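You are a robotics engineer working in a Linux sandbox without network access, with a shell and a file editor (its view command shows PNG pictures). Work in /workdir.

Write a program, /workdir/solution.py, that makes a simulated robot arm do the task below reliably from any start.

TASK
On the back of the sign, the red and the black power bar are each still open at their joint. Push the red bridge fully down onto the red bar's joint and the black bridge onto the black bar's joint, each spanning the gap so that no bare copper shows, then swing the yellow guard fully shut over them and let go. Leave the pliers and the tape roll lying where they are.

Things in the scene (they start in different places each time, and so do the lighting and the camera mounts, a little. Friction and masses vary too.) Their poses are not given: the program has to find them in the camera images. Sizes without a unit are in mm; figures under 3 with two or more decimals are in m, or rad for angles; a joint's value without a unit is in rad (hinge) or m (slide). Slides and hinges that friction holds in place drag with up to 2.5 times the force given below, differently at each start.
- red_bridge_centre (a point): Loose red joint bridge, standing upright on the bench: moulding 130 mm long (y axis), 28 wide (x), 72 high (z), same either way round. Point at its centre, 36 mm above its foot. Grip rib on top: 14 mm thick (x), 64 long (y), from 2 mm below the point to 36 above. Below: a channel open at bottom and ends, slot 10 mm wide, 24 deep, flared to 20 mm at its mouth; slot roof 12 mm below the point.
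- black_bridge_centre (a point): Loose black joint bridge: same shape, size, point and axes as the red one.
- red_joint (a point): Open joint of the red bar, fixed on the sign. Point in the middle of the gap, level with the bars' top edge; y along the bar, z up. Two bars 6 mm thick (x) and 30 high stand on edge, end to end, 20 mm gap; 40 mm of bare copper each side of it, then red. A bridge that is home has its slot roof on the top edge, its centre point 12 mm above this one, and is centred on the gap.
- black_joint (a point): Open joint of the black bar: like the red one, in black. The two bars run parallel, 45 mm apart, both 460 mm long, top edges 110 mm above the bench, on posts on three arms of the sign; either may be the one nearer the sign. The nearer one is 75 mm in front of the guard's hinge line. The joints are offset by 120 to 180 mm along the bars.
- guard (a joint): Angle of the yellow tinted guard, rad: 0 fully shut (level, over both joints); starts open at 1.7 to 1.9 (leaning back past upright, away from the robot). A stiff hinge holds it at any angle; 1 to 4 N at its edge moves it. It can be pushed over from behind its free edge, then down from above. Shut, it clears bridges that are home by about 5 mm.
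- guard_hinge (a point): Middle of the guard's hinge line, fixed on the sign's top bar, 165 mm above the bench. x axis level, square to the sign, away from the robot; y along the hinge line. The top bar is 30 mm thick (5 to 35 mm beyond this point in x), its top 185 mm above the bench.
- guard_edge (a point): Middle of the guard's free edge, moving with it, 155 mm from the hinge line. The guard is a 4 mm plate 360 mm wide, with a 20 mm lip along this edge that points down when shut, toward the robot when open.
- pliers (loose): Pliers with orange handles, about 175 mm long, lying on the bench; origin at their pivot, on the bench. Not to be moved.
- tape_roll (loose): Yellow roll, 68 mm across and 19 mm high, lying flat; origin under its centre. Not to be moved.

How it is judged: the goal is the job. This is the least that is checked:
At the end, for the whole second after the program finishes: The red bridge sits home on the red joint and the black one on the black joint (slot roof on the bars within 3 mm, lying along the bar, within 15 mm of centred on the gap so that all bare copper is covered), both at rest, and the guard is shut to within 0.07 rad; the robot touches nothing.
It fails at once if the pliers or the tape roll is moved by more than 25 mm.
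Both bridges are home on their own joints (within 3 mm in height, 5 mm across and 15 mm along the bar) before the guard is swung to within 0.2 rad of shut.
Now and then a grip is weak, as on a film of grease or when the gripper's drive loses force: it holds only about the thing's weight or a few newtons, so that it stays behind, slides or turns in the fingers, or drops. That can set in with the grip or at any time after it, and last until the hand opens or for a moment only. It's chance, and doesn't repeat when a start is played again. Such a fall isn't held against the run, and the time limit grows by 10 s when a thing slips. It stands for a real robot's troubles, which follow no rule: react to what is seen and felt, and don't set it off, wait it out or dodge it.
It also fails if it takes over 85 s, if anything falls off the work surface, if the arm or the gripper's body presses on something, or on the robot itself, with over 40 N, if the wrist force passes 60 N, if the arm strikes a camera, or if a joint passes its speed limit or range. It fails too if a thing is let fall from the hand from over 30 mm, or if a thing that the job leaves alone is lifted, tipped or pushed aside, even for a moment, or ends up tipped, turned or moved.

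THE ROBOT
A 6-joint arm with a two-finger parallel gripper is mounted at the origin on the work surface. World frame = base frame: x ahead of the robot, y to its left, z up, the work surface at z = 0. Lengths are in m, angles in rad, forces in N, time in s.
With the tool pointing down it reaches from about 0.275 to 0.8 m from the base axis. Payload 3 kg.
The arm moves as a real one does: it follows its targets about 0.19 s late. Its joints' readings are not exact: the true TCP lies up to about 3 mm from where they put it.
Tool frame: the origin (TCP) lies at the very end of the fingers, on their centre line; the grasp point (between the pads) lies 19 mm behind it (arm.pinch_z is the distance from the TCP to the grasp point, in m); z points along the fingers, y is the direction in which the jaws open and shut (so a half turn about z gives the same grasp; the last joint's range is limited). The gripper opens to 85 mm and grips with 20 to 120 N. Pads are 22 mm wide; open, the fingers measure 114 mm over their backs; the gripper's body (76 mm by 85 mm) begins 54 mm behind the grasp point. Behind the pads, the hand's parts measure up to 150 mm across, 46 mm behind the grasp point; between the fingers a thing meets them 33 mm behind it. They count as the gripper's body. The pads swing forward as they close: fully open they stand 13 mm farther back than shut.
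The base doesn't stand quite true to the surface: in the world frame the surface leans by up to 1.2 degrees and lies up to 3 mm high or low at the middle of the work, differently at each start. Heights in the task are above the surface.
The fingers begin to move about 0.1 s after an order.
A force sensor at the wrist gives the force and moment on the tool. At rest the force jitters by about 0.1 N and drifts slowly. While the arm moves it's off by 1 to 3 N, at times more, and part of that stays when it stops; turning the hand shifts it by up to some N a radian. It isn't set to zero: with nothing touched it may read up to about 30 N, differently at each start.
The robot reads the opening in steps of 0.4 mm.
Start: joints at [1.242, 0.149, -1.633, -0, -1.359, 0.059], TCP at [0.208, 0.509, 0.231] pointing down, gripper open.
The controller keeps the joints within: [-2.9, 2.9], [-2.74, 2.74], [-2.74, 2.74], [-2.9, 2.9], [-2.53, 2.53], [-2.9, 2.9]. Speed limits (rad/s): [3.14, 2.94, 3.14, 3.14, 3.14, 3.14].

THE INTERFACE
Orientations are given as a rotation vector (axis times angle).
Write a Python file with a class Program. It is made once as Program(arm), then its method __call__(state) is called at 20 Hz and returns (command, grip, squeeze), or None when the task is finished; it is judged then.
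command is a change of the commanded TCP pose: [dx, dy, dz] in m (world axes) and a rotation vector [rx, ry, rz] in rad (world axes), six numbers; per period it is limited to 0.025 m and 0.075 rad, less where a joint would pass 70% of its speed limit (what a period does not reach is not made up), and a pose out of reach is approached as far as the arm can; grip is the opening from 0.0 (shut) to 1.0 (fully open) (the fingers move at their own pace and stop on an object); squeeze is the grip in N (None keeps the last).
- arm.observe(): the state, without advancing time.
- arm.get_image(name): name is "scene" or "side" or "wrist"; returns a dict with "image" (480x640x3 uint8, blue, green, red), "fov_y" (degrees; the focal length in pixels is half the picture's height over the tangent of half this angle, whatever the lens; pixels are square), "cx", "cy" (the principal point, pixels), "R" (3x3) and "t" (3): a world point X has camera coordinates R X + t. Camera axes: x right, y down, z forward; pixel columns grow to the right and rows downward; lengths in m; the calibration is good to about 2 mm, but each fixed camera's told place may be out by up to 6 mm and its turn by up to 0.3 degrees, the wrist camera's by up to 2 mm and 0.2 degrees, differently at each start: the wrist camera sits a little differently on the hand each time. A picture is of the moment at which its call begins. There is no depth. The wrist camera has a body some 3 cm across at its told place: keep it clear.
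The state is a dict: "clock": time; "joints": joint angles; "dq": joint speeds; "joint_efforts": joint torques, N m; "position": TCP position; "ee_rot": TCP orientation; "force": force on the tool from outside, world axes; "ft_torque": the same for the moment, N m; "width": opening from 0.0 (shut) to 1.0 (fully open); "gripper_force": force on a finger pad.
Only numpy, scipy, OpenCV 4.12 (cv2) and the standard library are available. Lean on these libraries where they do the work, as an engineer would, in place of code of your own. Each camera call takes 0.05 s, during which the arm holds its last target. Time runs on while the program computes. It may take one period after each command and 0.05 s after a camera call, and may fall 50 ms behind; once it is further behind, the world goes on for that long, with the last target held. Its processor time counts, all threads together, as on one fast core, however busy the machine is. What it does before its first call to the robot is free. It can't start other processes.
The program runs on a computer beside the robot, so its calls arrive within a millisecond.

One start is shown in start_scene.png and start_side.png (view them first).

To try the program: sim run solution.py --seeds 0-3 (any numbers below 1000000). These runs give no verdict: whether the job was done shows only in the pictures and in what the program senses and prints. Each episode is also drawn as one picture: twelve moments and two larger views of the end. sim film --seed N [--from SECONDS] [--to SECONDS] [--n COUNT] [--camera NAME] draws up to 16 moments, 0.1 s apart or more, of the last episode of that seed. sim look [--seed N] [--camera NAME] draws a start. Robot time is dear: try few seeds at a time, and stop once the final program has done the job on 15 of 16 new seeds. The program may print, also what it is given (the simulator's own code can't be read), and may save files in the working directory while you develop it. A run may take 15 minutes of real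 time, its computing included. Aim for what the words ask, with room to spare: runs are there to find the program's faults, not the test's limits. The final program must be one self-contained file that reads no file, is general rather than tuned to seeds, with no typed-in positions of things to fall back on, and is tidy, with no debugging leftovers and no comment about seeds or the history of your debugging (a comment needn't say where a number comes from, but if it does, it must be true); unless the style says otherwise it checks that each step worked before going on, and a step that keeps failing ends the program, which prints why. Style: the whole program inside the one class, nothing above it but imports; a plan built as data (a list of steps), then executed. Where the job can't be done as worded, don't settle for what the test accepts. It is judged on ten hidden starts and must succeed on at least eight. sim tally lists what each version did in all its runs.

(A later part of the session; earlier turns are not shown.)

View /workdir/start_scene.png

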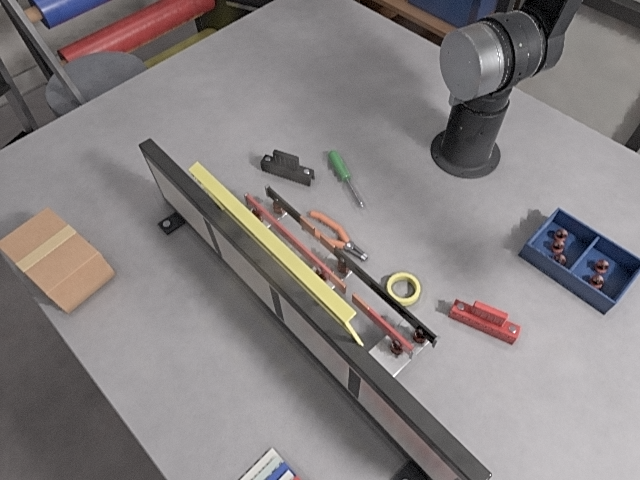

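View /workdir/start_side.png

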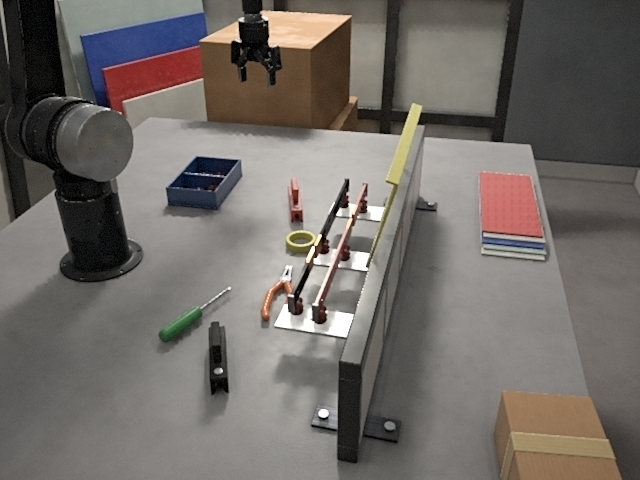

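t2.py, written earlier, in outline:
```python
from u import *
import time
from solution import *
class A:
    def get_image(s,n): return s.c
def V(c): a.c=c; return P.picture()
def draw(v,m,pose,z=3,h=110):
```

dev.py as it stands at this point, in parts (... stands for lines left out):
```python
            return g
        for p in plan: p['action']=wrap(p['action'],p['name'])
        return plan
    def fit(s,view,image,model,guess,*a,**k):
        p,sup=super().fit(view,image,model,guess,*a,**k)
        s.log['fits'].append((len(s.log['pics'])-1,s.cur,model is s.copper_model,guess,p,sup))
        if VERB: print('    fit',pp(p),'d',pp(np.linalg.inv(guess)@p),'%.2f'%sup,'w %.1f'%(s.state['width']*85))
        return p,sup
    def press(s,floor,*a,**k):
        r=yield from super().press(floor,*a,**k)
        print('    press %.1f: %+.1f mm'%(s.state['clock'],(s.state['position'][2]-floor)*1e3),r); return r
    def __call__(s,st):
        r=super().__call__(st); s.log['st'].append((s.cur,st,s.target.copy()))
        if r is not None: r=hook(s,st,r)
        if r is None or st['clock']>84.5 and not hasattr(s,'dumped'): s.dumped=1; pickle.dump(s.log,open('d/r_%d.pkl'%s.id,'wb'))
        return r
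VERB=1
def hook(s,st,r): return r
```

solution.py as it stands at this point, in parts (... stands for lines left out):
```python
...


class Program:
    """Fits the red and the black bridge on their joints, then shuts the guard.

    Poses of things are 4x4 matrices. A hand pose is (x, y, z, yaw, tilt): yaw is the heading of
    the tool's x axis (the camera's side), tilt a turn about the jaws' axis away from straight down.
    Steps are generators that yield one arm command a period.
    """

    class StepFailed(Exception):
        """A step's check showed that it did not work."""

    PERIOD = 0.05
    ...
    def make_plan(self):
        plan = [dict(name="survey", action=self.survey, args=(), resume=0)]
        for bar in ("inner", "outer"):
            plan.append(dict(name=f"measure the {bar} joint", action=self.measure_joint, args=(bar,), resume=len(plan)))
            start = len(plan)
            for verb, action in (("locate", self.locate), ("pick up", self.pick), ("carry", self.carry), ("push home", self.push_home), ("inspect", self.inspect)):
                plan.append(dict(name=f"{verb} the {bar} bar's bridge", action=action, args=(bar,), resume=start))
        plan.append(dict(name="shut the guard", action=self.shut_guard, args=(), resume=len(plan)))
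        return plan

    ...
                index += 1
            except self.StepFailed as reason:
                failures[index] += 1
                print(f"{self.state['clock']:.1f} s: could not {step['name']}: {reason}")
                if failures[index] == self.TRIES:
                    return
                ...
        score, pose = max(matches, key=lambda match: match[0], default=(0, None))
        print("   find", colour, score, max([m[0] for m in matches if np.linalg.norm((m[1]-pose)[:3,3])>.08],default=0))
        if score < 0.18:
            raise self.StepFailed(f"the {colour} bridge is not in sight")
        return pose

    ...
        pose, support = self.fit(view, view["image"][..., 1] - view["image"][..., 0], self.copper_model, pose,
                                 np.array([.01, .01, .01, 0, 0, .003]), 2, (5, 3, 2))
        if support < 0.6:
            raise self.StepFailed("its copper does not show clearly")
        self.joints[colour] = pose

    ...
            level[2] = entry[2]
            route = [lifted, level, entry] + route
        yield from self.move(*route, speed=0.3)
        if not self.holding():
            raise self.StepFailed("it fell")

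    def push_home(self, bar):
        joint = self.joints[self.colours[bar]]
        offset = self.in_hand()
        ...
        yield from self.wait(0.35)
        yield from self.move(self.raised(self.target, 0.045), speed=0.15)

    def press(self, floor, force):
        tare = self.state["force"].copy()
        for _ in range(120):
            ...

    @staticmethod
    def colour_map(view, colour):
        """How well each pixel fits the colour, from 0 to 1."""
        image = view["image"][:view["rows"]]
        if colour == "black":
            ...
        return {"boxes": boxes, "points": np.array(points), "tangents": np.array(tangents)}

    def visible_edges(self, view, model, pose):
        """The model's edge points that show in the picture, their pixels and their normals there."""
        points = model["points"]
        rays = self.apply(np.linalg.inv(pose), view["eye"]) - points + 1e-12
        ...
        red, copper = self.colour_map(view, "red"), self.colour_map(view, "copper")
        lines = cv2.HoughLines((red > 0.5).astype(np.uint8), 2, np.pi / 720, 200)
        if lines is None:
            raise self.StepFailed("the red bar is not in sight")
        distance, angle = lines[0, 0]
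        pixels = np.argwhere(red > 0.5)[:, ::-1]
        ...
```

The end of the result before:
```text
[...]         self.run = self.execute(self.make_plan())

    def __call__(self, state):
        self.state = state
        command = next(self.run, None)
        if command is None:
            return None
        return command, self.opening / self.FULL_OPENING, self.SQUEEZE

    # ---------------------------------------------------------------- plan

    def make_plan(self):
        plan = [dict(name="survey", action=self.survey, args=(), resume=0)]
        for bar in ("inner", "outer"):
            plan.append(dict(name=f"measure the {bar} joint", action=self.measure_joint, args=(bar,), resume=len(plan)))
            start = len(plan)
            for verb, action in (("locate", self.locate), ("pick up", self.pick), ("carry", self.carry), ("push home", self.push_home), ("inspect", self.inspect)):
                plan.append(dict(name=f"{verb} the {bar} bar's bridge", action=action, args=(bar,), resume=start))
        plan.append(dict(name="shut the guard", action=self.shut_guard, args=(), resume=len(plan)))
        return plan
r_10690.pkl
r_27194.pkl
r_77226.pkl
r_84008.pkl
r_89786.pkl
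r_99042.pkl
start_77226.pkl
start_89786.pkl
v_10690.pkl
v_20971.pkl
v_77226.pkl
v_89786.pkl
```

```bash
cd /workdir; cat > solution.py <<'E'
import itertools

import cv2
import numpy as np
from scipy import ndimage
from scipy.optimize import least_squares
from scipy.spatial.transform import Rotation


class Program:
    """Fits the red and the black bridge on their joints, then shuts the guard.

    Things are found by fitting their edges to wrist pictures; their poses are 4x4 matrices.
    A hand pose is (x, y, z, yaw, tilt): yaw is the heading of the tool's x axis, which is the
    camera's side, and tilt leans the hand that way from straight down. The "inner" bar is the one
    nearer the sign. Actions are generators that yield one arm command per period.
    """

    class StepFailed(Exception):
        """A step's check showed that it did not work."""

    # The things. Shapes are boxes (low corner, high corner) in the thing's own frame;
    # the bridge's rib is drawn slightly small because its edges are rounded.
    BRIDGE = np.array([[[-14, -65, -36], [14, 65, -2]], [[-6.5, -31, -2], [6.5, 31, 35.5]]]) / 1000
    COPPER = np.array([[[-3, -50, -30], [3, -10, 0]], [[-3, 10, -30], [3, 50, 0]]]) / 1000
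    SCREW_HEADS = ((0, -0.051, 0), (0, 0.051, 0))
    SCREW_RADIUS = 0.007
    RIB_THICKNESS = 0.014
    RIB_LENGTH = 0.064
    CENTRE_UPRIGHT = 0.036  # height of a bridge's centre above the bench
    CENTRE_LYING = 0.014
    CENTRE_HOME = 0.012  # and above its joint
    BAR_TOP = 0.110
    BAR_SPACING = 0.045
    BAR_LENGTH = 0.460
    HINGE_SETBACK = 0.075
    HINGE_HEIGHT = 0.165
    GUARD_LENGTH = 0.155
    # The sign, the open guard, and the bars on their arms, in the hinge's frame.
    OBSTACLES = np.array([[[0, -480, -200], [40, 480, 20]], [[0, -185, 0], [60, 185, 160]],
                          [[-150, -235, -200], [0, 235, -55]]]) / 1000

    # The robot.
    PERIOD = 0.05
    FULL_OPENING = 0.085
    RIB_OPENING = 0.032  # narrow enough for the knuckles to clear the guard at the inner bar
    SQUEEZE = 60
    TURN_SPEED = 1.3
    WRIST_RANGE = 2.78
    BUMP_FORCE = 35
    FINGER_ROW = 292  # wrist pictures show the hand below this row
    GRIP_RISE = 0.005  # height of the fingertips above a held bridge's centre
    OVERVIEW = np.array([0.43, 0.0, 0.39, 0.0, 0.0])  # hand pose that shows the bench ahead
    TRIES = 4

    def __init__(self, arm):
        cv2.setNumThreads(1)
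        self.arm = arm
        self.copper_model = self.edge_model(self.COPPER, (), lambda x, y, z: z == 0)
        self.bridge_model = self.edge_model(  # no edge across the channel's mouth
            self.BRIDGE, self.SCREW_HEADS, lambda x, y, z: z > -0.035 or abs(x) > 0.01)
        self.held_model = self.edge_model(  # the top faces that show between the fingers
            self.BRIDGE, self.SCREW_HEADS, lambda x, y, z: z > 0.035 or (y > 0.032 and z > -0.003))
        self.colours = {}  # "inner" or "outer" -> that bar's colour
        self.joints = {}  # bar -> pose of its joint
        self.bridges = {}  # bar -> pose of its loose bridge, while that is known
        self.origins = {}  # bar -> where its bridge first stood
        self.false_leads = []  # places where a close look showed no bridge
        self.middle = None  # a point halfway along the bars
        self.obstacles = self.OBSTACLES
        self.opening = self.FULL_OPENING
        self.state = arm.observe()
        self.target = np.r_[self.state["position"], self.heading(self.tool()[:3, 0]), 0]
        self.camera_offset = self.within(self.tool(), self.picture()["eye"])
        self.run = self.execute(self.make_plan())

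    def __call__(self, state):
        self.state = state
        command = next(self.run, None)
        if command is None:
            return None
        return command, self.opening / self.FULL_OPENING, self.SQUEEZE

    # ---------------------------------------------------------------- the plan

    def make_plan(self):
        """The steps in order. After a failure the plan goes back to the step named by "retry",
        except that a "laden" step is simply repeated while the bridge is still in the hand."""
        def step(name, action, *args, retry=None, laden=False):
            return {"name": name, "action": action, "args": args, "retry": retry or name, "laden": laden}

        plan = [step("survey the bench", self.survey)]
        for bar in ("inner", "outer"):
            locate = f"locate the {bar} bridge"
            plan += [
                step(f"measure the {bar} joint", self.measure_joint, bar),
                step(locate, self.locate, bar),
                step(f"have the {bar} bridge upright", self.stand_up, bar, retry=locate),
                step(f"pick up the {bar} bridge", self.pick, bar, retry=locate),
                step(f"carry the {bar} bridge", self.carry, bar, retry=locate, laden=True),
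                step(f"push the {bar} bridge home", self.push_home, bar, retry=locate, laden=True),
                step(f"confirm the {bar} bridge is home", self.inspect, bar, retry=locate),
            ]
        return plan + [step("shut the guard", self.shut_guard),
                       step("confirm the guard stays shut", self.inspect_guard, retry="shut the guard")]

    def execute(self, plan):
        names = [step["name"] for step in plan]
        failures = [0] * len(plan)
        index = 0
        while index < len(plan):
            step = plan[index]
            try:
                yield from step["action"](*step["args"])
                index += 1
            except self.StepFailed as reason:
                failures[index] += 1
                print(f"{self.state['clock']:.1f} s: could not {step['name']}: {reason}")
                if failures[index] == self.TRIES:
                    print(f"Stopping: that step has failed {self.TRIES} times.")
                    return
                if not self.holding():
                    index = names.index(step["retry"])
                elif not step["laden"]:
                    print("Stopping: the bridge is in the hand and cannot safely be let go here.")
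                    return
        print("Done: both bridges are home and the guard is shut.")

    # ---------------------------------------------------------------- the steps

    def survey(self):
        yield from self.move(self.OVERVIEW)
        view = self.picture()
        joints, self.middle = self.find_bars(view)
        outward = joints["red"][:3, 0]
        self.colours = dict(zip(("outer", "inner"), sorted(joints, key=lambda c: joints[c][:3, 3] @ outward)))
        self.joints = {bar: joints[colour] for bar, colour in self.colours.items()}
        for bar, colour in self.colours.items():
            self.bridges[bar] = self.find_bridge(view, colour, fallen=False)
            self.origins[bar] = self.bridges[bar][:3, 3]

    def measure_joint(self, bar):
        rough = self.joints[bar]
        view = yield from self.look_at(rough[:3, 3], lead=0.009)
        # Green minus blue sets copper apart from red, black and grey alike.
        view["image"] = 2 * (view["image"][..., 1:2] - view["image"][..., :1])
        guesses = [rough @ self.frame((0, 0, rise)) for rise in np.linspace(-0.008, 0.008, 5)]
        _, guess = self.best(self.match(view, self.copper_model, guesses, 24))
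        joint, support = self.fit(view, self.copper_model, guess, (0.003, 0.003, 0.004, 0, 0, 0.003))
        if support < 0.7:
            raise self.StepFailed("its copper does not show clearly")
        self.joints[bar] = joint

    def locate(self, bar):
        """Measures a loose bridge from close by, after searching the bench if it has been lost."""
        if bar not in self.bridges:
            yield from self.travel(self.OVERVIEW)
            self.bridges[bar] = self.find_bridge(self.picture(), self.colours[bar], fallen=True)
        rough = self.bridges.pop(bar)
        view = yield from self.look_at(rough[:3, 3])
        ground = rough[2, 3] - (self.CENTRE_UPRIGHT if self.is_upright(rough) else self.CENTRE_LYING)
        yaws = self.heading(rough[:3, 1]) - np.pi / 2 + np.radians(np.arange(-10, 11, 2.5))
        guesses = [pose for rise in (-0.008, 0, 0.008)
                   for pose in self.resting_poses((*rough[:2, 3], ground + rise), yaws, lying=True)]
        bridge = self.measure_bridge(view, self.colours[bar], guesses)
        if bridge is None:
            self.false_leads.append(rough[:3, 3])
            raise self.StepFailed("a close look does not show it")
        self.false_leads.clear()
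        self.bridges[bar] = bridge

    def stand_up(self, bar):
        """Rights a bridge that has toppled, holding it by the ends of its rib.

        It is first laid on the free bench where it came from, so that the hand has room to swing.
        """
        if self.is_upright(self.bridges[bar]):
            return
        hinge = self.hinge()
        x, y, _ = self.within(hinge, self.origins[bar])
        site = self.apply(hinge, (min(x, -0.24), y + np.copysign(0.06, y), -self.HINGE_HEIGHT))
        away = hinge[:3, 1] * np.sign(y)

        bridge = self.bridges.pop(bar)
        self.opening = self.FULL_OPENING
        rib = bridge[:3, 2]
        grip = self.choose_grip(bridge[:3, 3] + 0.02 * rib - (0, 0, self.CENTRE_LYING), rib)
        yield from self.take(grip, self.RIB_LENGTH)
        facing = np.sign(np.cos(grip[3] - self.heading(rib)))
        laid = np.r_[site, self.heading(away * facing), 0]
        yield from self.move(self.raised(grip, 0.045), speed=0.15)
        yield from self.travel(self.raised(laid, 0.045))
        yield from self.put_down(laid, doubt=0.015)
        self.bridges[bar] = self.frame(site - 0.02 * away + (0, 0, self.CENTRE_LYING),
                                       (0, 0, self.heading(away))) @ self.frame(rotvec=(0, np.pi / 2, 0))
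        yield from self.locate(bar)
        if self.is_upright(self.bridges[bar]):
            return

        bridge = self.bridges.pop(bar)
        self.opening = self.FULL_OPENING
        rib = bridge[:3, 2]
        if rib @ away < 0.8:
            raise self.StepFailed("it turned while being laid down")
        yaw = self.heading(rib)
        grip = np.r_[bridge[:3, 3] + 0.008 * rib - (0, 0, 0.006), yaw, np.pi / 4]
        centre = bridge[:3, 3] + (0, 0, self.CENTRE_UPRIGHT - self.CENTRE_LYING)
        stood = np.r_[centre + 0.006 * rib + (0, 0, 0.008), yaw, -np.pi / 4]
        yield from self.take(grip, self.RIB_LENGTH)
        yield from self.move(self.raised(grip, 0.055), self.raised(stood, 0.02), speed=0.15)
        yield from self.put_down(stood, doubt=0.005)
        self.bridges[bar] = self.frame(centre, (0, 0, yaw))
        yield from self.locate(bar)
        if not self.is_upright(self.bridges[bar]):
            raise self.StepFailed("it still lies on its side")

    def pick(self, bar):
        bridge = self.bridges[bar]
        grip = self.choose_grip(self.apply(bridge, (0, 0, self.GRIP_RISE)), bridge[:3, 1])
        yield from self.take(grip, self.RIB_THICKNESS)
        yield from self.move(self.raised(grip, 0.018), speed=0.08)
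        slip = self.slip_in_hand()
        firm = self.state["gripper_force"] > self.SQUEEZE / 2
        if not firm or slip is None or slip[2, 3] < -0.009 or abs(slip[2, 1]) > 0.2:
            yield from self.put_down(grip, doubt=0.018)
            raise self.StepFailed("the grip is weak")
        del self.bridges[bar]

    def carry(self, bar):
        """Goes round the end of the bar and then along it, never over the pliers or the tape."""
        joint = self.joints[bar]
        rise = self.CENTRE_UPRIGHT + self.GRIP_RISE + 0.028

        def over_bar(along):
            return np.r_[self.apply(joint, (0, along, rise)), self.heading(joint[:3, 1]), 0]

        start, middle = self.within(joint, [self.target[:3], self.middle])
        if start[2] > 0:
            route = [self.raised(self.target, rise - start[2])]
        else:
            entry = over_bar(middle[1] + np.copysign(self.BAR_LENGTH / 2 + 0.085, start[1] - middle[1]))
            lifted = self.raised(self.target, 0.03)
            route = [lifted, np.r_[0.2 * lifted[:2] + 0.8 * entry[:2], entry[2:]], entry]
        for command in self.move(*route, over_bar(0), speed=0.3):
            if not self.holding():
                raise self.StepFailed("it fell from the hand")
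            yield command

    def push_home(self, bar):
        joint = self.joints[bar]
        slip = self.slip_in_hand()
        shift = np.zeros(3) if slip is None else slip[:3, 3]
        doubt = 0.025 if slip is None else 0.002 + 0.065 * abs(slip[2, 1])
        seat = np.array([0, 0, self.CENTRE_HOME + self.GRIP_RISE])
        home = np.r_[self.apply(joint, seat - shift), self.heading(joint[:3, 1]), 0]
        above = self.raised(home, 0.027 + doubt)
        yield from self.move(above, speed=0.15)
        reached = yield from self.press(home[2] + doubt, joint[2, 3] + seat[2] - 0.012, force=20)
        if self.holding() and reached > home[2] + doubt + 0.01:
            yield from self.move(above, speed=0.08)
            raise self.StepFailed(f"it stopped {1000 * (reached - home[2]):.0f} mm short")
        yield from self.release()

    def inspect(self, bar):
        home = self.joints[bar] @ self.frame((0, 0, self.CENTRE_HOME))
        view = yield from self.look_at(home[:3, 3])
        bridge = self.measure_bridge(view, self.colours[bar], [home])
        if bridge is None:
            raise self.StepFailed("it is not on the joint")
        miss = self.within(home, bridge[:3, 3])
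        if (np.abs(miss) > (0.004, 0.008, 0.003)).any() or abs(bridge[:3, 1] @ home[:3, 0]) > 0.05:
            self.bridges[bar] = bridge
            raise self.StepFailed(f"it sits {np.round(1000 * miss)} mm off")
        corners = self.within(self.hinge(), home[:3, 3]) + np.outer((-1, 1), (0.014, 0.065, 0.036))
        self.obstacles = np.r_[self.obstacles, [corners]]

    def shut_guard(self):
        """Sweeps the shut fingers round the hinge, from behind the open guard down to its stop."""
        hinge = self.hinge()
        radius, fingertip, behind, over = 0.138, 0.013, 0.082, self.GUARD_LENGTH + 0.04

        def at(x, z):
            return np.r_[self.apply(hinge, (x, 0, z)), self.heading(hinge[:3, 0]), 0]

        arc = [at(fingertip - radius * np.cos(angle), radius * np.sin(angle))
               for angle in np.linspace(1.95, 0.14, 30)]
        self.opening = 0
        yield from self.travel(at(-0.15, over))
        yield from self.move(at(behind, over), at(behind, 0.128), speed=0.22)
        yield from self.move(*arc, speed=0.1)
        shut = hinge[2, 3] + 0.002
        reached = yield from self.press(shut + 0.002, shut - 0.008, force=20)
        yield from self.move(at(-0.125, 0.03), at(-0.17, 0.11), speed=0.2)
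        if abs(reached - shut) > 0.007:
            raise self.StepFailed(f"the fingers stopped {1000 * (reached - shut):.0f} mm from its shut height")

    def inspect_guard(self):
        yield from self.wait(0.1)
        view = self.picture()
        across, along = np.mgrid[-0.008:0.008:17j, -0.16:0.16:33j]
        edge = self.apply(self.hinge(), np.dstack([across - self.GUARD_LENGTH, along, 0 * along]))
        yellow = self.sample(self.colour_map(view, "yellow"), self.project(view, edge))
        if np.mean(yellow.max(axis=0) > 0.15) < 0.6:
            raise self.StepFailed("its free edge is not over the bars")

    # ---------------------------------------------------------------- handling

    def holding(self):
        return self.opening == 0 and self.state["width"] * self.FULL_OPENING > self.RIB_THICKNESS / 2

    def choose_grip(self, place, direction):
        """A free hand pose at place with the camera toward direction, or else away from it."""
        yaws = self.heading(direction) + np.pi * np.arange(-2, 3)
        usual = self.heading(self.hinge()[:3, 1])
        base_lead = self.state["joints"][0] - self.heading(self.state["position"])
        for yaw in sorted(yaws, key=lambda yaw: abs(yaw - usual)):
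            grip = np.r_[place, yaw, 0]
            if abs(self.heading(place) + base_lead - yaw) < self.WRIST_RANGE and self.clearance(grip) > 0:
                return grip
        raise self.StepFailed("the sign leaves the hand no room to grip it")

    def take(self, grip, width):
        """Comes down on a part of the given width and grips it."""
        yield from self.travel(self.raised(grip, 0.07), settle=False)
        yield from self.move(grip, speed=0.12)
        stroke = self.opening - width
        self.opening = 0
        yield from self.wait(0.35 + 6 * stroke)
        gripped = self.state["width"] * self.FULL_OPENING
        if abs(gripped - width) > 0.005:
            yield from self.release()
            raise self.StepFailed(f"the fingers closed to {1000 * gripped:.0f} mm")

    def put_down(self, hand, doubt):
        """Feels for the support at a hand pose whose height is known to within doubt, and lets go."""
        yield from self.press(hand[2] + doubt, hand[2] - min(doubt, 0.008), force=5)
        yield from self.release()

    def release(self):
        spare = self.RIB_OPENING - self.RIB_THICKNESS
        self.opening = min(self.state["width"] * self.FULL_OPENING + spare, self.FULL_OPENING)
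        yield self.step_to(self.raised(self.target, self.state["position"][2] - self.target[2]))
        yield from self.wait(0.3)
        yield from self.move(self.raised(self.target, 0.05), speed=0.1)

    def look_at(self, place, lead=0.026):
        """Takes a close picture from above place, with the camera lead further along the bars."""
        hinge = self.hinge()
        yaw = self.heading(hinge[:3, 1])
        eye = place + lead * hinge[:3, 1] + (0, 0, 0.23)
        eye -= hinge[:3, 0] * max(0, self.within(hinge, eye)[0] + self.HINGE_SETBACK)
        hand = np.r_[eye - self.attitude(yaw, 0).apply(self.camera_offset), yaw, 0]
        self.opening = self.RIB_OPENING
        if self.clearance(hand) < 0.015:
            hand[2] = max(hand[2], hinge[2, 3])
        yield from self.travel(hand)
        return self.picture()

    # ---------------------------------------------------------------- motion

    def step_to(self, hand):
        turn = self.attitude(*hand[3:]) * self.attitude(*self.target[3:]).inv()
        command = np.r_[hand[:3] - self.target[:3], turn.as_rotvec()]
        self.target = hand
        return command

    def wait(self, seconds):
        for _ in range(round(seconds / self.PERIOD)):
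            yield np.zeros(6)

    def move(self, *waypoints, speed=0.35, settle=True):
        """Runs through hand poses with rounded corners; backs off and fails on a bump."""
        path = np.array([self.target, *waypoints])
        legs = np.diff(path, axis=0)
        durations = np.maximum(np.linalg.norm(legs[:, :3], axis=1) / speed,
                               np.linalg.norm(legs[:, 3:] * (1, 1.8), axis=1) / self.TURN_SPEED)
        times = np.r_[0, np.cumsum(durations + 1e-6)]
        ticks = np.arange(-2, times[-1] / self.PERIOD + 3) * self.PERIOD
        hands = np.column_stack([np.interp(ticks, times, column) for column in path.T])
        hands = ndimage.uniform_filter1d(hands, 5, axis=0, mode="nearest")
        tare = self.state["force"] @ self.tool()[:3, :3]
        for count in range(1, len(hands)):
            yield self.step_to(hands[count])
            if np.linalg.norm(self.state["force"] @ self.tool()[:3, :3] - tare) > self.BUMP_FORCE:
                for hand in hands[:count][::-1][:10]:
                    yield self.step_to(hand)
                raise self.StepFailed("the hand bumped into something")
        for _ in range(20 if settle else 0):
            yield np.zeros(6)
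            if np.abs(self.state["dq"]).max() < 0.012:
                break

    def travel(self, goal, settle=True):
        """Goes straight to a hand pose if the way is free; else over the bars, turning clear of the sign."""
        detour = []
        if min(self.clearance(hand) for hand in np.linspace(self.target, goal, 12)) < 0.018:
            hinge = self.hinge()
            detour = [self.target.copy(), goal.copy()]
            for hand in detour:
                hand[2] = max(hand[2], hinge[2, 3] + 0.02)
                if abs(goal[3] - self.target[3]) > 0.1:
                    hand[:3] -= hinge[:3, 0] * max(0, self.within(hinge, hand[:3])[0] + 0.15)
        yield from self.move(*detour, goal, settle=settle)

    def press(self, expected, lowest, force):
        """Lowers the hand until it meets the force or is at lowest, creeping from the expected
        height of contact on and giving way sideways. Returns the height reached."""
        tare = self.state["force"].copy()
        while self.state["position"][2] > lowest and self.target[2] > lowest - 0.01:
            felt = self.state["force"] - tare
            if felt[2] > 0.9 * force:
                break
            speed = np.clip(3 * (self.target[2] - expected), 0.009, 0.05) * min(1, 1.2 - felt[2] / force)
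            drift = 0.0005 * (felt[:2] - np.clip(felt[:2], -4, 4))
            yield self.step_to(self.target + np.r_[drift, -speed, 0, 0] * self.PERIOD)
        return self.state["position"][2]

    def clearance(self, hand):
        """Least distance from the hand, taken as a few balls, to the sign and what is on it."""
        half = self.opening / 2
        balls = [(*self.camera_offset, 0.025), (0, 0, -0.12, 0.043), (0, 0, -0.19, 0.048)]
        for side in (-1, 1):
            balls += [(0, side * (half + 0.005), -0.013, 0.013), (0, side * (half + 0.012), -0.06, 0.022),
                      (0, side * 0.045, -0.1, 0.022)]
        balls = np.array(balls)
        centres = self.within(self.hinge(), hand[:3] + self.attitude(*hand[3:]).apply(balls[:, :3]))
        nearest = np.clip(centres, self.obstacles[:, :1], self.obstacles[:, 1:])
        return (np.linalg.norm(centres - nearest, axis=2) - balls[:, 3]).min()

    # ---------------------------------------------------------------- geometry

    @staticmethod
    def frame(position=(0, 0, 0), rotvec=(0, 0, 0)):
        pose = np.eye(4)
        pose[:3, :3] = Rotation.from_rotvec(rotvec).as_matrix()
        pose[:3, 3] = position
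        return pose

    @staticmethod
    def apply(pose, points):
        return np.asarray(points) @ pose[:3, :3].T + pose[:3, 3]

    @staticmethod
    def within(pose, points):
        """World points in the pose's own frame."""
        return (np.asarray(points) - pose[:3, 3]) @ pose[:3, :3]

    @staticmethod
    def heading(vector):
        return np.arctan2(vector[1], vector[0])

    @staticmethod
    def attitude(yaw, tilt):
        return Rotation.from_euler("ZYX", (yaw, tilt, np.pi))

    @staticmethod
    def raised(hand, height):
        return hand + np.array([0, 0, height, 0, 0])

    @staticmethod
    def is_upright(pose):
        return pose[2, 2] > 0.7

    def tool(self):
        return self.frame(self.state["position"], self.state["ee_rot"])

    def hinge(self):
        inner = self.joints["inner"]
        along = self.within(inner, self.middle)[1]
        return inner @ self.frame((self.HINGE_SETBACK, along, self.HINGE_HEIGHT - self.BAR_TOP))

    def resting_poses(self, ground, yaws, lying):
        """Poses of a bridge at rest on a point: upright and, if lying, also on either side."""
        stances = [self.frame((0, 0, self.CENTRE_UPRIGHT))]
        if lying:
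            stances += [self.frame((0, 0, self.CENTRE_LYING), (0, side * np.pi / 2, 0)) for side in (-1, 1)]
        return [self.frame(ground, (0, 0, yaw)) @ stance for yaw in yaws for stance in stances]

    # ---------------------------------------------------------------- finding things

    def find_bars(self, view):
        """Rough poses of both joints, by colour, and the middle of the red bar, from the overview."""
        red, copper = self.colour_map(view, "red"), self.colour_map(view, "copper")
        lines = cv2.HoughLines((red > 0.5).astype(np.uint8), 2, np.pi / 720, 200)
        if lines is None:
            raise self.StepFailed("the red bar is not in sight")
        distance, angle = lines[0, 0]
        pixels = np.argwhere(red > 0.5)[:, ::-1]
        pixels = pixels[np.abs(pixels @ (np.cos(angle), np.sin(angle)) - distance) < 7]
        depth = 0.012  # of the middle of what shows of a bar, below its top edge
        places = self.on_level(view, pixels, self.BAR_TOP - depth)[:, :2].astype(np.float32)
        dx, dy, x, y = cv2.fitLine(places, cv2.DIST_L1, 0, 1e-4, 1e-4).ravel()
        outward = np.array([dy, -dx]) * np.sign(dy * x - dx * y)
        bar = self.frame((x, y, self.BAR_TOP - depth), (0, 0, self.heading(outward)))
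        along = np.arange(-400, 400) / 1000

        def profile(image, offset):
            strip = np.dstack(np.broadcast_arrays(offset + np.linspace(-0.004, 0.004, 5)[:, None], along, 0))
            return self.sample(image, self.project(view, self.apply(bar, strip))).max(axis=0)

        def joint_score(offset):
            pattern = np.repeat([-1.0, 1, -1, 1, -1], [25, 42, 16, 42, 25])  # copper each side of a gap
            return np.correlate(profile(copper, offset), pattern, "same") / np.sum(pattern > 0)

        covered = ndimage.uniform_filter1d(profile(red + copper, 0), round(self.BAR_LENGTH * 1000))
        middle = along[covered > covered.max() - 0.01].mean()
        on_bar = np.abs(along - middle) < self.BAR_LENGTH / 2 - 0.05
        red_score = joint_score(0) * on_bar
        red_at = along[red_score.argmax()]
        sides = (-self.BAR_SPACING, self.BAR_SPACING)
        staggered = on_bar & (np.abs(np.abs(along - red_at) - 0.15) < 0.045)
        black_score = np.array([joint_score(side) * staggered for side in sides])
        side, index = np.unravel_index(black_score.argmax(), black_score.shape)
        if min(red_score.max(), black_score.max()) < 0.25:
            raise self.StepFailed("the bare copper of the joints is not in sight")
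        joints = {"red": bar @ self.frame((0, red_at, depth)),
                  "black": bar @ self.frame((sides[side], along[index], depth))}
        return joints, self.apply(bar, (0, middle, depth))

    def find_bridge(self, view, colour, fallen):
        """Rough pose of a bridge from the overview. A fallen one may lie on its side or straddle a bar."""
        paint = self.colour_map(view, colour)
        thick = cv2.morphologyEx(cv2.medianBlur(paint, 5), cv2.MORPH_OPEN, np.ones((7, 7)))
        blobs = cv2.GaussianBlur(thick, (0, 0), 12)
        peaks = np.argwhere((blobs == ndimage.maximum_filter(blobs, 31)) & (blobs > 0.04))
        places = self.on_level(view, peaks[np.argsort(-blobs[tuple(peaks.T)]), ::-1], 0.025)
        places = places[self.within(self.hinge(), places)[:, 0] < (-0.02 if fallen else -0.14)]
        guesses = [pose for x, y, _ in places[:8]
                   for pose in self.resting_poses((x, y, 0), np.radians(np.arange(0, 180, 6)), fallen)]
        if fallen:
            guesses += [joint @ self.frame((0, along, self.CENTRE_HOME))
                        for joint in self.joints.values() for along in np.arange(-0.32, 0.33, 0.04)]
        matches = [(score * min(1, 0.5 + self.painted(view, paint, pose)), pose)
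                   for score, pose in self.match_bridge(view, colour, guesses, 26)
                   if all(np.linalg.norm(pose[:3, 3] - lead) > 0.03 for lead in self.false_leads)]
        score, pose = self.best(matches)
        if score < 0.15:
            raise self.StepFailed(f"the {colour} bridge is not in sight")
        return pose

    def measure_bridge(self, view, colour, guesses):
        """Pose of a bridge near one of the guesses in a close picture, or None if it is not there."""
        score, guess = self.best(self.match_bridge(view, colour, guesses, 40))
        if score < 0.2:
            return None
        pose, support = self.fit(view, self.bridge_model, guess, (0.005, 0.005, 0.005, *0.05 * guess[2, :3]))
        return pose if support > 0.6 else None

    def slip_in_hand(self):
        """Pose of the held bridge relative to a perfect grip, or None if it does not show."""
        view = self.picture()
        view["rows"] = len(view["image"])
        perfect = self.tool() @ self.frame((0, 0, self.GRIP_RISE), np.pi * np.sqrt([0.5, 0.5, 0]))
        guesses = [perfect @ self.frame((0, 0, -sag), (pitch, 0, 0))
                   for sag in np.arange(-0.004, 0.025, 0.004) for pitch in np.radians(np.arange(-28, 29, 4))]
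        score, guess = self.best(self.match(view, self.held_model, guesses, 24))
        if score < 0.3 or not self.holding():
            return None
        pose, _ = self.fit(view, self.held_model, guess, (0.002, 0.002, 0.002, 0.02, 0, 0.01))
        return np.linalg.inv(perfect) @ pose

    def match_bridge(self, view, colour, guesses, reach):
        red = self.colour_map(view, "red")
        return [(score, pose) for score, pose in self.match(view, self.bridge_model, guesses, reach)
                if (self.painted(view, red, pose) > 0.35) == (colour == "red")]

    def painted(self, view, paint, pose):
        """Mean of a colour map over a bridge's body."""
        core = np.mgrid[-0.008:0.008:2j, -0.055:0.055:9j, -0.025:-0.01:2j].reshape(3, 1, -1).T
        return self.sample(paint, self.project(view, self.apply(pose, core))).mean()

    # ---------------------------------------------------------------- pictures

    def picture(self):
        shot = self.arm.get_image("wrist")
        focal = len(shot["image"]) / 2 / np.tan(np.radians(shot["fov_y"]) / 2)
        lens = np.array([[focal, 0, shot["cx"]], [0, focal, shot["cy"]], [0, 0, 1]])
        turn, shift = np.asarray(shot["R"]), np.asarray(shot["t"])
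        return {"image": cv2.GaussianBlur(shot["image"].astype(np.float32), (0, 0), 0.7),
                "matrix": lens @ np.c_[turn, shift], "eye": -turn.T @ shift, "rows": self.FINGER_ROW}

    def project(self, view, points):
        rays = self.apply(view["matrix"], points)
        return rays[..., :2] / rays[..., 2:]

    @staticmethod
    def on_level(view, pixels, height):
        """The points at a given height that the pixels show."""
        rays = np.c_[pixels, np.ones(len(pixels))] @ np.linalg.inv(view["matrix"][:, :3]).T
        return view["eye"] + rays * (height - view["eye"][2]) / rays[:, 2:]

    @staticmethod
    def sample(image, pixels, border=cv2.BORDER_CONSTANT):
        return cv2.remap(image, pixels.astype(np.float32), None, cv2.INTER_LINEAR, borderMode=border)

    @staticmethod
    def colour_map(view, colour):
        """How well each pixel fits the colour, from 0 to 1."""
        image = view["image"][:view["rows"]]
        blue, green, red = cv2.split(image)
        warm = np.clip(((red - blue) / (red + 20) - 0.1) / 0.25, 0, 1)
        if colour == "black":
            light = image.max(axis=2)
            around = cv2.medianBlur(light.astype(np.uint8), 121).astype(np.float32)
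            return np.clip(2.5 * (0.9 - light / (around + 1)), 0, 1) * (1 - warm)
        hue = (green - blue) / np.maximum(red - blue, 10)
        low, high = {"red": (-0.4, 0.16), "copper": (0.16, 0.6), "yellow": (0.6, 1.6)}[colour]
        return warm * np.clip(0.5 + np.minimum(hue - low, high - hue) / 0.16, 0, 1)

    # ---------------------------------------------------------------- fitting shapes to pictures

    def edge_model(self, boxes, screw_heads, keep):
        """The points along a shape's edges that pass keep(x, y, z), with the edge's direction at each."""
        points, tangents = [], []
        for box, axis in itertools.product(boxes, range(3)):
            count = max(3, int((box[1, axis] - box[0, axis]) / 0.004))
            spans = list(box.T)
            spans[axis] = np.linspace(*box[:, axis], count + 2)[1:-1]
            points += itertools.product(*spans)
            tangents += [np.eye(3)[axis]] * 4 * count
        for centre, angle in itertools.product(screw_heads, np.linspace(0, 2 * np.pi, 24, endpoint=False)):
            points.append(centre + self.SCREW_RADIUS * np.array([np.cos(angle), np.sin(angle), 0]))
            tangents.append([-np.sin(angle), np.cos(angle), 0])
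        kept = [keep(*point) for point in points]
        return {"boxes": boxes, "points": np.array(points)[kept], "tangents": np.array(tangents)[kept]}

    def visible_edges(self, view, model, pose):
        """The model's edge points that show in the picture, their pixels and their normals there."""
        points = model["points"]
        rays = self.within(pose, view["eye"]) - points + 1e-12
        cores = model["boxes"] + np.array([[2e-4], [-2e-4]])
        crossings = (cores[:, :, None] - points) / rays
        enter, leave = crossings.min(axis=1).max(axis=2), crossings.max(axis=1).min(axis=2)
        hidden = ((enter < leave) & (leave > 0)).any(axis=0)
        pixels = self.project(view, self.apply(pose, points))
        along = self.project(view, self.apply(pose, points + 1e-3 * model["tangents"])) - pixels
        length = np.linalg.norm(along, axis=1)
        inside = ((pixels > 2) & (pixels < (view["image"].shape[1] - 3, view["rows"] - 3))).all(axis=1)
        shown = inside & ~hidden & (length > 0.35 * length.max())
        return points[shown], pixels[shown], along[shown, ::-1] * (1, -1) / length[shown, None]

    @staticmethod
    def edge_directions(view, count, margin):
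        """For each of count directions, how clearly each pixel lies on an edge that faces that way."""
        image = view["image"][:view["rows"]]
        dx, dy = (np.atleast_3d(cv2.Sobel(image, cv2.CV_32F, *order, scale=1 / 8)) for order in ((1, 0), (0, 1)))
        xx, yy, xy = (dx * dx).sum(axis=2), (dy * dy).sum(axis=2), (dx * dy).sum(axis=2)
        size = np.sqrt(xx + yy)
        clear = np.clip((size - 2) / (size + 4), 0, 1) / (xx + yy + 1e-6)
        maps = [clear * ((xx - yy) * np.cos(2 * angle) + 2 * xy * np.sin(2 * angle))
                for angle in np.arange(count, dtype=np.float32) * np.pi / count]
        return np.array([np.pad(cv2.GaussianBlur(one, (0, 0), 0.8), margin) for one in maps])

    def match(self, view, model, guesses, reach):
        """Slides each guessed pose, level, by up to reach pixels to where its edges fit the picture
        best. Returns (score, pose) for each guess that is in view."""
        size, directions = 2 * reach + 1, 12
        maps = self.edge_directions(view, directions, reach)
        windows = np.lib.stride_tricks.sliding_window_view(maps, (size, size), (1, 2))
        matches = []
        for guess in guesses:
            _, pixels, normals = self.visible_edges(view, model, guess)
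            if len(pixels) < 0.25 * len(model["points"]):
                continue
            columns, rows = np.rint(pixels).astype(int).T
            facing = np.rint(self.heading(normals.T) * directions / np.pi).astype(int) % directions
            _, score, _, shift = cv2.minMaxLoc(windows[facing, rows, columns].mean(axis=0))
            pose = guess.copy()
            pose[:3, 3] = self.on_level(view, [self.project(view, guess[:3, 3]) + shift - reach], guess[2, 3])[0]
            matches.append((score, pose))
        return matches

    @staticmethod
    def best(matches):
        return max(matches, key=lambda match: match[0], default=(0, None))

    def fit(self, view, model, guess, doubt):
        """Pulls a well matched model onto the picture's edges. Returns its pose and the share of its
        edges that were found. doubt scales three shifts and three turns in the model's own axes."""
        def moved(change):
            return guess @ self.frame(*np.split(change * doubt, 2))

        def residuals(change):
            miss = ((self.project(view, self.apply(moved(change), points)) - found) * normals).sum(axis=1)
            return np.r_[miss * np.minimum(strength / (2 * contrast), 1), 0.5 * change]

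        contrast = 4  # the least slope that counts as an edge, in grey levels per pixel
        change = np.zeros(6)
        for reach in (4, 3, 2):
            points, pixels, normals = self.visible_edges(view, model, moved(change))
            if len(points) < 12:
                return guess, 0.0
            offsets = np.arange(-reach - 1, reach + 1.01, 0.25)
            lines = pixels[:, None] + offsets[:, None] * normals[:, None]
            profiles = np.atleast_3d(self.sample(view["image"], lines, cv2.BORDER_REPLICATE))
            slopes = ndimage.gaussian_filter1d(profiles, 2, axis=1, order=1, mode="nearest") / 0.25
            slopes = np.linalg.norm(slopes, axis=2)
            peaks = slopes * (slopes == ndimage.maximum_filter1d(slopes, 5, axis=1))
            chosen = (np.sqrt(peaks) * np.exp(-0.5 * (offsets / reach) ** 2)).argmax(axis=1)
            strength = peaks[np.arange(len(chosen)), chosen]
            found = pixels + offsets[chosen, None] * normals
            change = least_squares(residuals, change, bounds=(-3, 3), loss="cauchy", f_scale=reach / 3, max_nfev=10).x
        return moved(change), np.mean((strength > contrast) & (np.abs(offsets[chosen]) <= 1.5))
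E
python3 - <<'E'
s=open('solution.py').read()
s=s.replace("""            if not self.holding():
                raise self.StepFailed("it fell from the hand")
            yield command
""","""            yield command
            if not self.holding():
                raise self.StepFailed("it fell from the hand")
""")
open('solution.py','w').write(s)
d=open('dev.py').read()
d=d.replace("view,image,model","view,model")
d=d.replace("                s.cur=n;","                pickle.dump(s.log,open('d/r_%d.pkl'%s.id,'wb'))\n                s.cur=n;")
d=d.replace("    def press(","""    def slip_in_hand(s):
        r=super().slip_in_hand(); print('    hand %.1f'%s.state['clock'],None if r is None else pp(r)[:4],'F %.0f'%s.state['gripper_force']); return r
    def inspect(s,bar):
        yield from super().inspect(bar)
        print('    HOME',s.colours[bar],pp(np.linalg.inv(s.joints[bar]@s.frame((0,0,.012)))@s.log['fits'][-1][4]))
    def press(""")
d=d.replace("1e3),r); return r","1e3))); return r")
open('dev.py','w').write(d)
E
mkdir -p old; cp d/r_* old/
cat > t4.py <<'E'
from t2 import *
import sys
ob=P.best
def best(m):
    b=ob(m); 
    if b[1] is not None: print('[%.2f far %.2f mode %.2f]'%(b[0],max([x[0] for x in m if np.linalg.norm((x[1]-b[1])[:3,3])>.08],default=0),max([x[0] for x in m if x[1][:3,2]@b[1][:3,2]<.5],default=0)),end=' ')
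    return b
P.best=best
of=P.fit
def fit(*a):
    r=of(*a); print('sup %.2f'%r[1],end=' '); return r
P.fit=fit
def nomove(*a,**k): return; yield
P.move=nomove
def run(g):
    t=time.time()
    try: list(g)
    except P.StepFailed as e: print('FAIL',e,end=' ')
    print('t %.2f'%(time.time()-t),end=' ')
for f in sorted(glob.glob(sys.argv[1])):
    L=pickle.load(open(f,'rb')); print(f); P.false_leads=[]
    a.c=L['pics'][1]; run(P.survey()); print([pp(b)[[0,1,5]] for b in P.bridges.values()])
    for i,n in dict((x[0],x[1]) for x in L['fits']).items():
        a.c=L['pics'][i]; P.state=a.c['st']; bar='inner' if 'inner' in n else 'outer'
        if n[:4]=='surv': continue
        print('  ',n[:7],end=' ')
        if n[:4]=='meas': run(P.measure_joint(bar)); print(pp(P.joints[bar]))
        elif n[:4]=='loca': run(P.locate(bar)); print(pp(P.bridges[bar]) if bar in P.bridges else '')
        elif n[:4] in('pick','push'): P.opening=0; print(pp(P.slip_in_hand()))
        else:
            h=P.joints[bar]@P.frame((0,0,.012)); print(pp(np.linalg.inv(h)@P.measure_bridge(P.picture(),P.colours[bar],[h])))
E
python3 t4.py 'old/r_*'
```

```text
old/r_10690.pkl
[0.41 far 0.00 mode 0.00] [0.47 far 0.20 mode 0.00] t 0.49 [array([ 374.5, -294.3,    6. ]), array([379.7, 317.8,  24. ])]
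   measure [0.49 far 0.00 mode 0.00] sup 1.00 t 0.06 [ 519.2 -106.9  108.     0.     0.     0.9]
   locate  [0.60 far 0.00 mode 0.40] sup 0.98 t 0.22 [378.4 315.5  32.4   0.    0.   26.8]
   pick up [0.61 far 0.00 mode 0.00] sup 0.94 [  0.4  -1.2 -16.3   0.9  -0.    0.2]
   locate  [0.65 far 0.00 mode 0.40] sup 0.98 t 0.20 [378.8 314.9  32.9   0.    0.   26.8]
   pick up [0.61 far 0.00 mode 0.00] sup 0.94 [ 0.4 -1.  -0.8  0.4 -0.   0.1]
   push ho [0.58 far 0.00 mode 0.00] sup 0.87 [ 0.3 -1.6 -4.7 -1.4  0.   0. ]
   inspect [0.61 far 0.00 mode 0.00] sup 0.94 [0.7 1.4 0.2 0.  0.  0.3]
   measure [0.46 far 0.00 mode 0.00] sup 1.00 t 0.05 [471.4  32.5 107.5   0.    0.    0.9]
   locate  [0.59 far 0.00 mode 0.43] sup 0.95 t 0.18 [ 375.8 -300.2   27.5    0.     0.     8.3]
   pick up [0.58 far 0.00 mode 0.00] sup 0.93 [ 0.4 -0.3 -0.4 -0.8  0.   0.1]
   push ho [0.68 far 0.00 mode 0.00] sup 0.93 [ 0.1 -0.4 -0.4 -0.8 -0.  -0.2]
   inspect [0.63 far 0.00 mode 0.00] sup 0.94 [ 0.6  1.8 -1.4  0.   0.   0.1]
old/r_27194.pkl
[0.53 far 0.00 mode 0.00] [0.44 far 0.20 mode 0.00] t 0.33 [array([ 350.4, -277.8,   24. ]), array([389.4, 277.5,  24. ])]
   measure [0.47 far 0.00 mode 0.00] sup 1.00 t 0.03 [560.  -67.5 110.6   0.    0.   -6.5]
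   locate  [0.58 far 0.00 mode 0.38] sup 1.00 t 0.17 [ 353.5 -277.7   38.6    0.     0.    25.1]
   pick up [0.64 far 0.00 mode 0.00] sup 0.93 [ 0.4  0.  -0.6 -0.9  0.   0.3]
   push ho [0.57 far 0.00 mode 0.00] sup 0.93 [ 0.2  0.1 -0.7 -0.9  0.   0.2]
   inspect [0.60 far 0.00 mode 0.00] sup 0.98 [1.  0.9 0.2 0.  0.  0.1]
   measure [0.44 far 0.00 mode 0.00] sup 1.00 t 0.04 [532.2  91.5 110.3   0.    0.   -6.5]
   locate  [0.59 far 0.00 mode 0.38] sup 0.94 t 0.18 [390.1 275.   35.1   0.    0.   24.2]
   pick up [0.56 far 0.00 mode 0.00] sup 0.88 [ 0.2 -1.8 -0.6  0.5 -0.   0.2]
   push ho [0.66 far 0.00 mode 0.00] sup 0.90 [ 0.  -2.4 -1.  -1.   0.   0. ]
   inspect [0.62 far 0.00 mode 0.00] sup 0.94 [ 1.4  0.9 -1.9  0.   0.   0.1]
old/r_77226.pkl
[0.48 far 0.00 mode 0.00] [0.49 far 0.17 mode 0.00] t 0.39 [array([357.6, 285. , 168. ]), array([ 350.4, -299.8,  174. ])]
   measure [0.43 far 0.00 mode 0.00] sup 1.00 t 0.04 [553.5 -45.  108.6   0.    0.    6.4]
   locate  [0.48 far 0.00 mode 0.34] sup 0.92 t 0.21 [358.  279.5  37.7   0.    0.  167.2]
   pick up [0.59 far 0.00 mode 0.00] sup 0.92 [-1.  -0.8 -1.4 -0.8 -0.  -0.2]
   locate  [0.55 far 0.00 mode 0.35] sup 0.93 t 0.22 [357.4 279.4  38.    0.    0.  167.1]
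   pick up [0.60 far 0.00 mode 0.00] sup 0.92 [-1.  -0.7 -1.2 -0.9 -0.  -0.2]
   push ho [0.63 far 0.00 mode 0.00] sup 0.94 [-0.8 -0.4 -0.1  0.6  0.  -0.1]
   inspect [0.61 far 0.00 mode 0.00] sup 0.97 [ 0.9 -0.   0.6  0.   0.  -0. ]
   measure [0.54 far 0.00 mode 0.00] sup 1.00 t 0.04 [492.9  86.9 109.1   0.    0.    6.4]
   locate  [0.60 far 0.00 mode 0.37] sup 0.91 t 0.19 [ 353.3 -303.4   37.7    0.     0.   174.3]
   pick up [0.58 far 0.00 mode 0.00] sup 0.89 [-1.  -0.7 -0.5 -1.   0.   0.1]
   locate  [0.61 far 0.00 mode 0.39] sup 0.91 t 0.25 [ 354.4 -304.2   37.9    0.     0.   174.5]
   pick up [0.59 far 0.00 mode 0.00] sup 0.92 [-1.  -1.  -0.9 -1.1  0.   0.1]
   push ho [0.60 far 0.00 mode 0.00] sup 0.92 [-1.  -0.6 -0.2  0.8  0.  -0.1]
   inspect [0.65 far 0.00 mode 0.00] sup 0.93 [ 1.8  1.7 -0.1  0.   0.   0.2]
old/r_84008.pkl
[0.49 far 0.18 mode 0.00] [0.40 far 0.00 mode 0.00] t 0.47 [array([ 375.9, -313. ,    0. ]), array([386.6, 309.8, 168. ])]
   measure [0.50 far 0.00 mode 0.00] sup 1.00 t 0.04 [564.3 105.4 109.6   0.    0.   -3.7]
   locate  [0.58 far 0.00 mode 0.38] sup 0.90 t 0.19 [ 376.2 -315.7   26.8    0.     0.    -0.9]
   pick up [0.58 far 0.00 mode 0.00] sup 0.87 [ 0.8 -1.1 -0.4  0.  -0.   0.1]
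   push ho [0.60 far 0.00 mode 0.00] sup 0.86 [ 0.8 -1.  -0.1  0.   0.  -0. ]
   inspect [0.68 far 0.00 mode 0.00] sup 0.93 [ 1.   2.3 -0.6  0.   0.  -0.2]
   measure [0.49 far 0.00 mode 0.00] sup 1.00 t 0.03 [511.9 -23.1 107.4   0.    0.   -3.6]
   locate  [0.58 far 0.00 mode 0.41] sup 0.99 t 0.18 [386.5 308.   37.    0.    0.  166.4]
   pick up [0.60 far 0.00 mode 0.00] sup 0.89 [ 0.8 -1.4  0.2 -0.   0.   0. ]
   push ho [0.61 far 0.00 mode 0.00] sup 0.93 [ 0.8 -1.3  0.3  0.  -0.   0. ]
   inspect [0.68 far 0.00 mode 0.00] sup 0.97 [ 0.6  1.6 -1.2  0.   0.  -0. ]
old/r_89786.pkl
[0.48 far 0.00 mode 0.00] [0.37 far 0.20 mode 0.00] t 0.35 [array([ 354.9, -289.3,  156. ]), array([375.6, 265.5,   0. ])]
   measure [0.43 far 0.00 mode 0.00] sup 1.00 t 0.05 [543.1 -76.9 112.    0.    0.   -7.5]
   locate  [0.59 far 0.00 mode 0.41] sup 0.98 t 0.17 [ 358.  -293.    34.2    0.     0.   158.1]
   pick up [0.59 far 0.00 mode 0.00] sup 0.93 [ 0.7 -0.8  0.1 -0.5  0.   0.2]
   pick up [0.64 far 0.00 mode 0.00] sup 0.94 [ 0.7 -0.8 -0.1 -0.5  0.   0.1]
   carry t [0.30 far 0.00 mode 0.00] sup 0.69 [ 1.4 -3.2  1.4  0.   0.   0.2]
   inspect [0.65 far 0.00 mode 0.00] sup 1.00 [-0.   1.6 -0.7  0.   0.  -0.1]
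   measure [0.42 far 0.00 mode 0.00] sup 1.00 t 0.05 [517.5  78.1 113.5   0.    0.   -7.4]
   locate  [0.57 far 0.00 mode 0.42] sup 0.98 t 0.18 [378.7 259.5  39.1   0.    0.    2. ]
   pick up [0.64 far 0.00 mode 0.00] sup 0.96 [ 0.7 -2.3 -0.4 -0.4  0.   0.1]
   pick up [0.64 far 0.00 mode 0.00] sup 0.94 [ 0.7 -2.3 -0.  -0.7  0.   0.1]
   carry t [0.36 far 0.00 mode 0.00] sup 0.75 [ 1.  -5.8 15.   0.   0.   0.2]
   inspect [0.67 far 0.00 mode 0.00] sup 0.96 [-0.   0.7 -0.9  0.   0.   0.2]
old/r_99042.pkl
[0.39 far 0.23 mode 0.00] [0.51 far 0.00 mode 0.00] t 0.41 [array([380. , 309.2, 162. ]), array([ 378.9, -290.9,  156. ])]
   measure [0.46 far 0.00 mode 0.00] sup 1.00 t 0.04 [549.3  64.4 112.3   0.    0.   -2.2]
   locate  [0.63 far 0.00 mode 0.38] sup 0.99 t 0.17 [383.  302.8  40.4   0.    0.  162.9]
   pick up [0.65 far 0.00 mode 0.00] sup 0.92 [  0.4  -0.7 -15.9  -0.8  -0.   -0.3]
   locate  [0.64 far 0.00 mode 0.39] sup 0.96 t 0.18 [384.1 302.8  40.2   0.    0.  163. ]
   pick up [0.63 far 0.00 mode 0.00] sup 0.93 [ 0.7 -0.5  0.3 -0.8  0.   0.3]
   push ho [0.66 far 0.00 mode 0.00] sup 0.96 [ 0.6 -0.5  0.2 -0.9  0.   0.2]
   inspect [0.69 far 0.00 mode 0.00] sup 0.98 [ 0.4  1.9 -0.5  0.   0.   0. ]
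   measure [0.46 far 0.00 mode 0.00] sup 1.00 t 0.04 [498.9 -99.  112.4   0.    0.   -2.2]
   locate  FAIL a close look does not show it t 0.05
```

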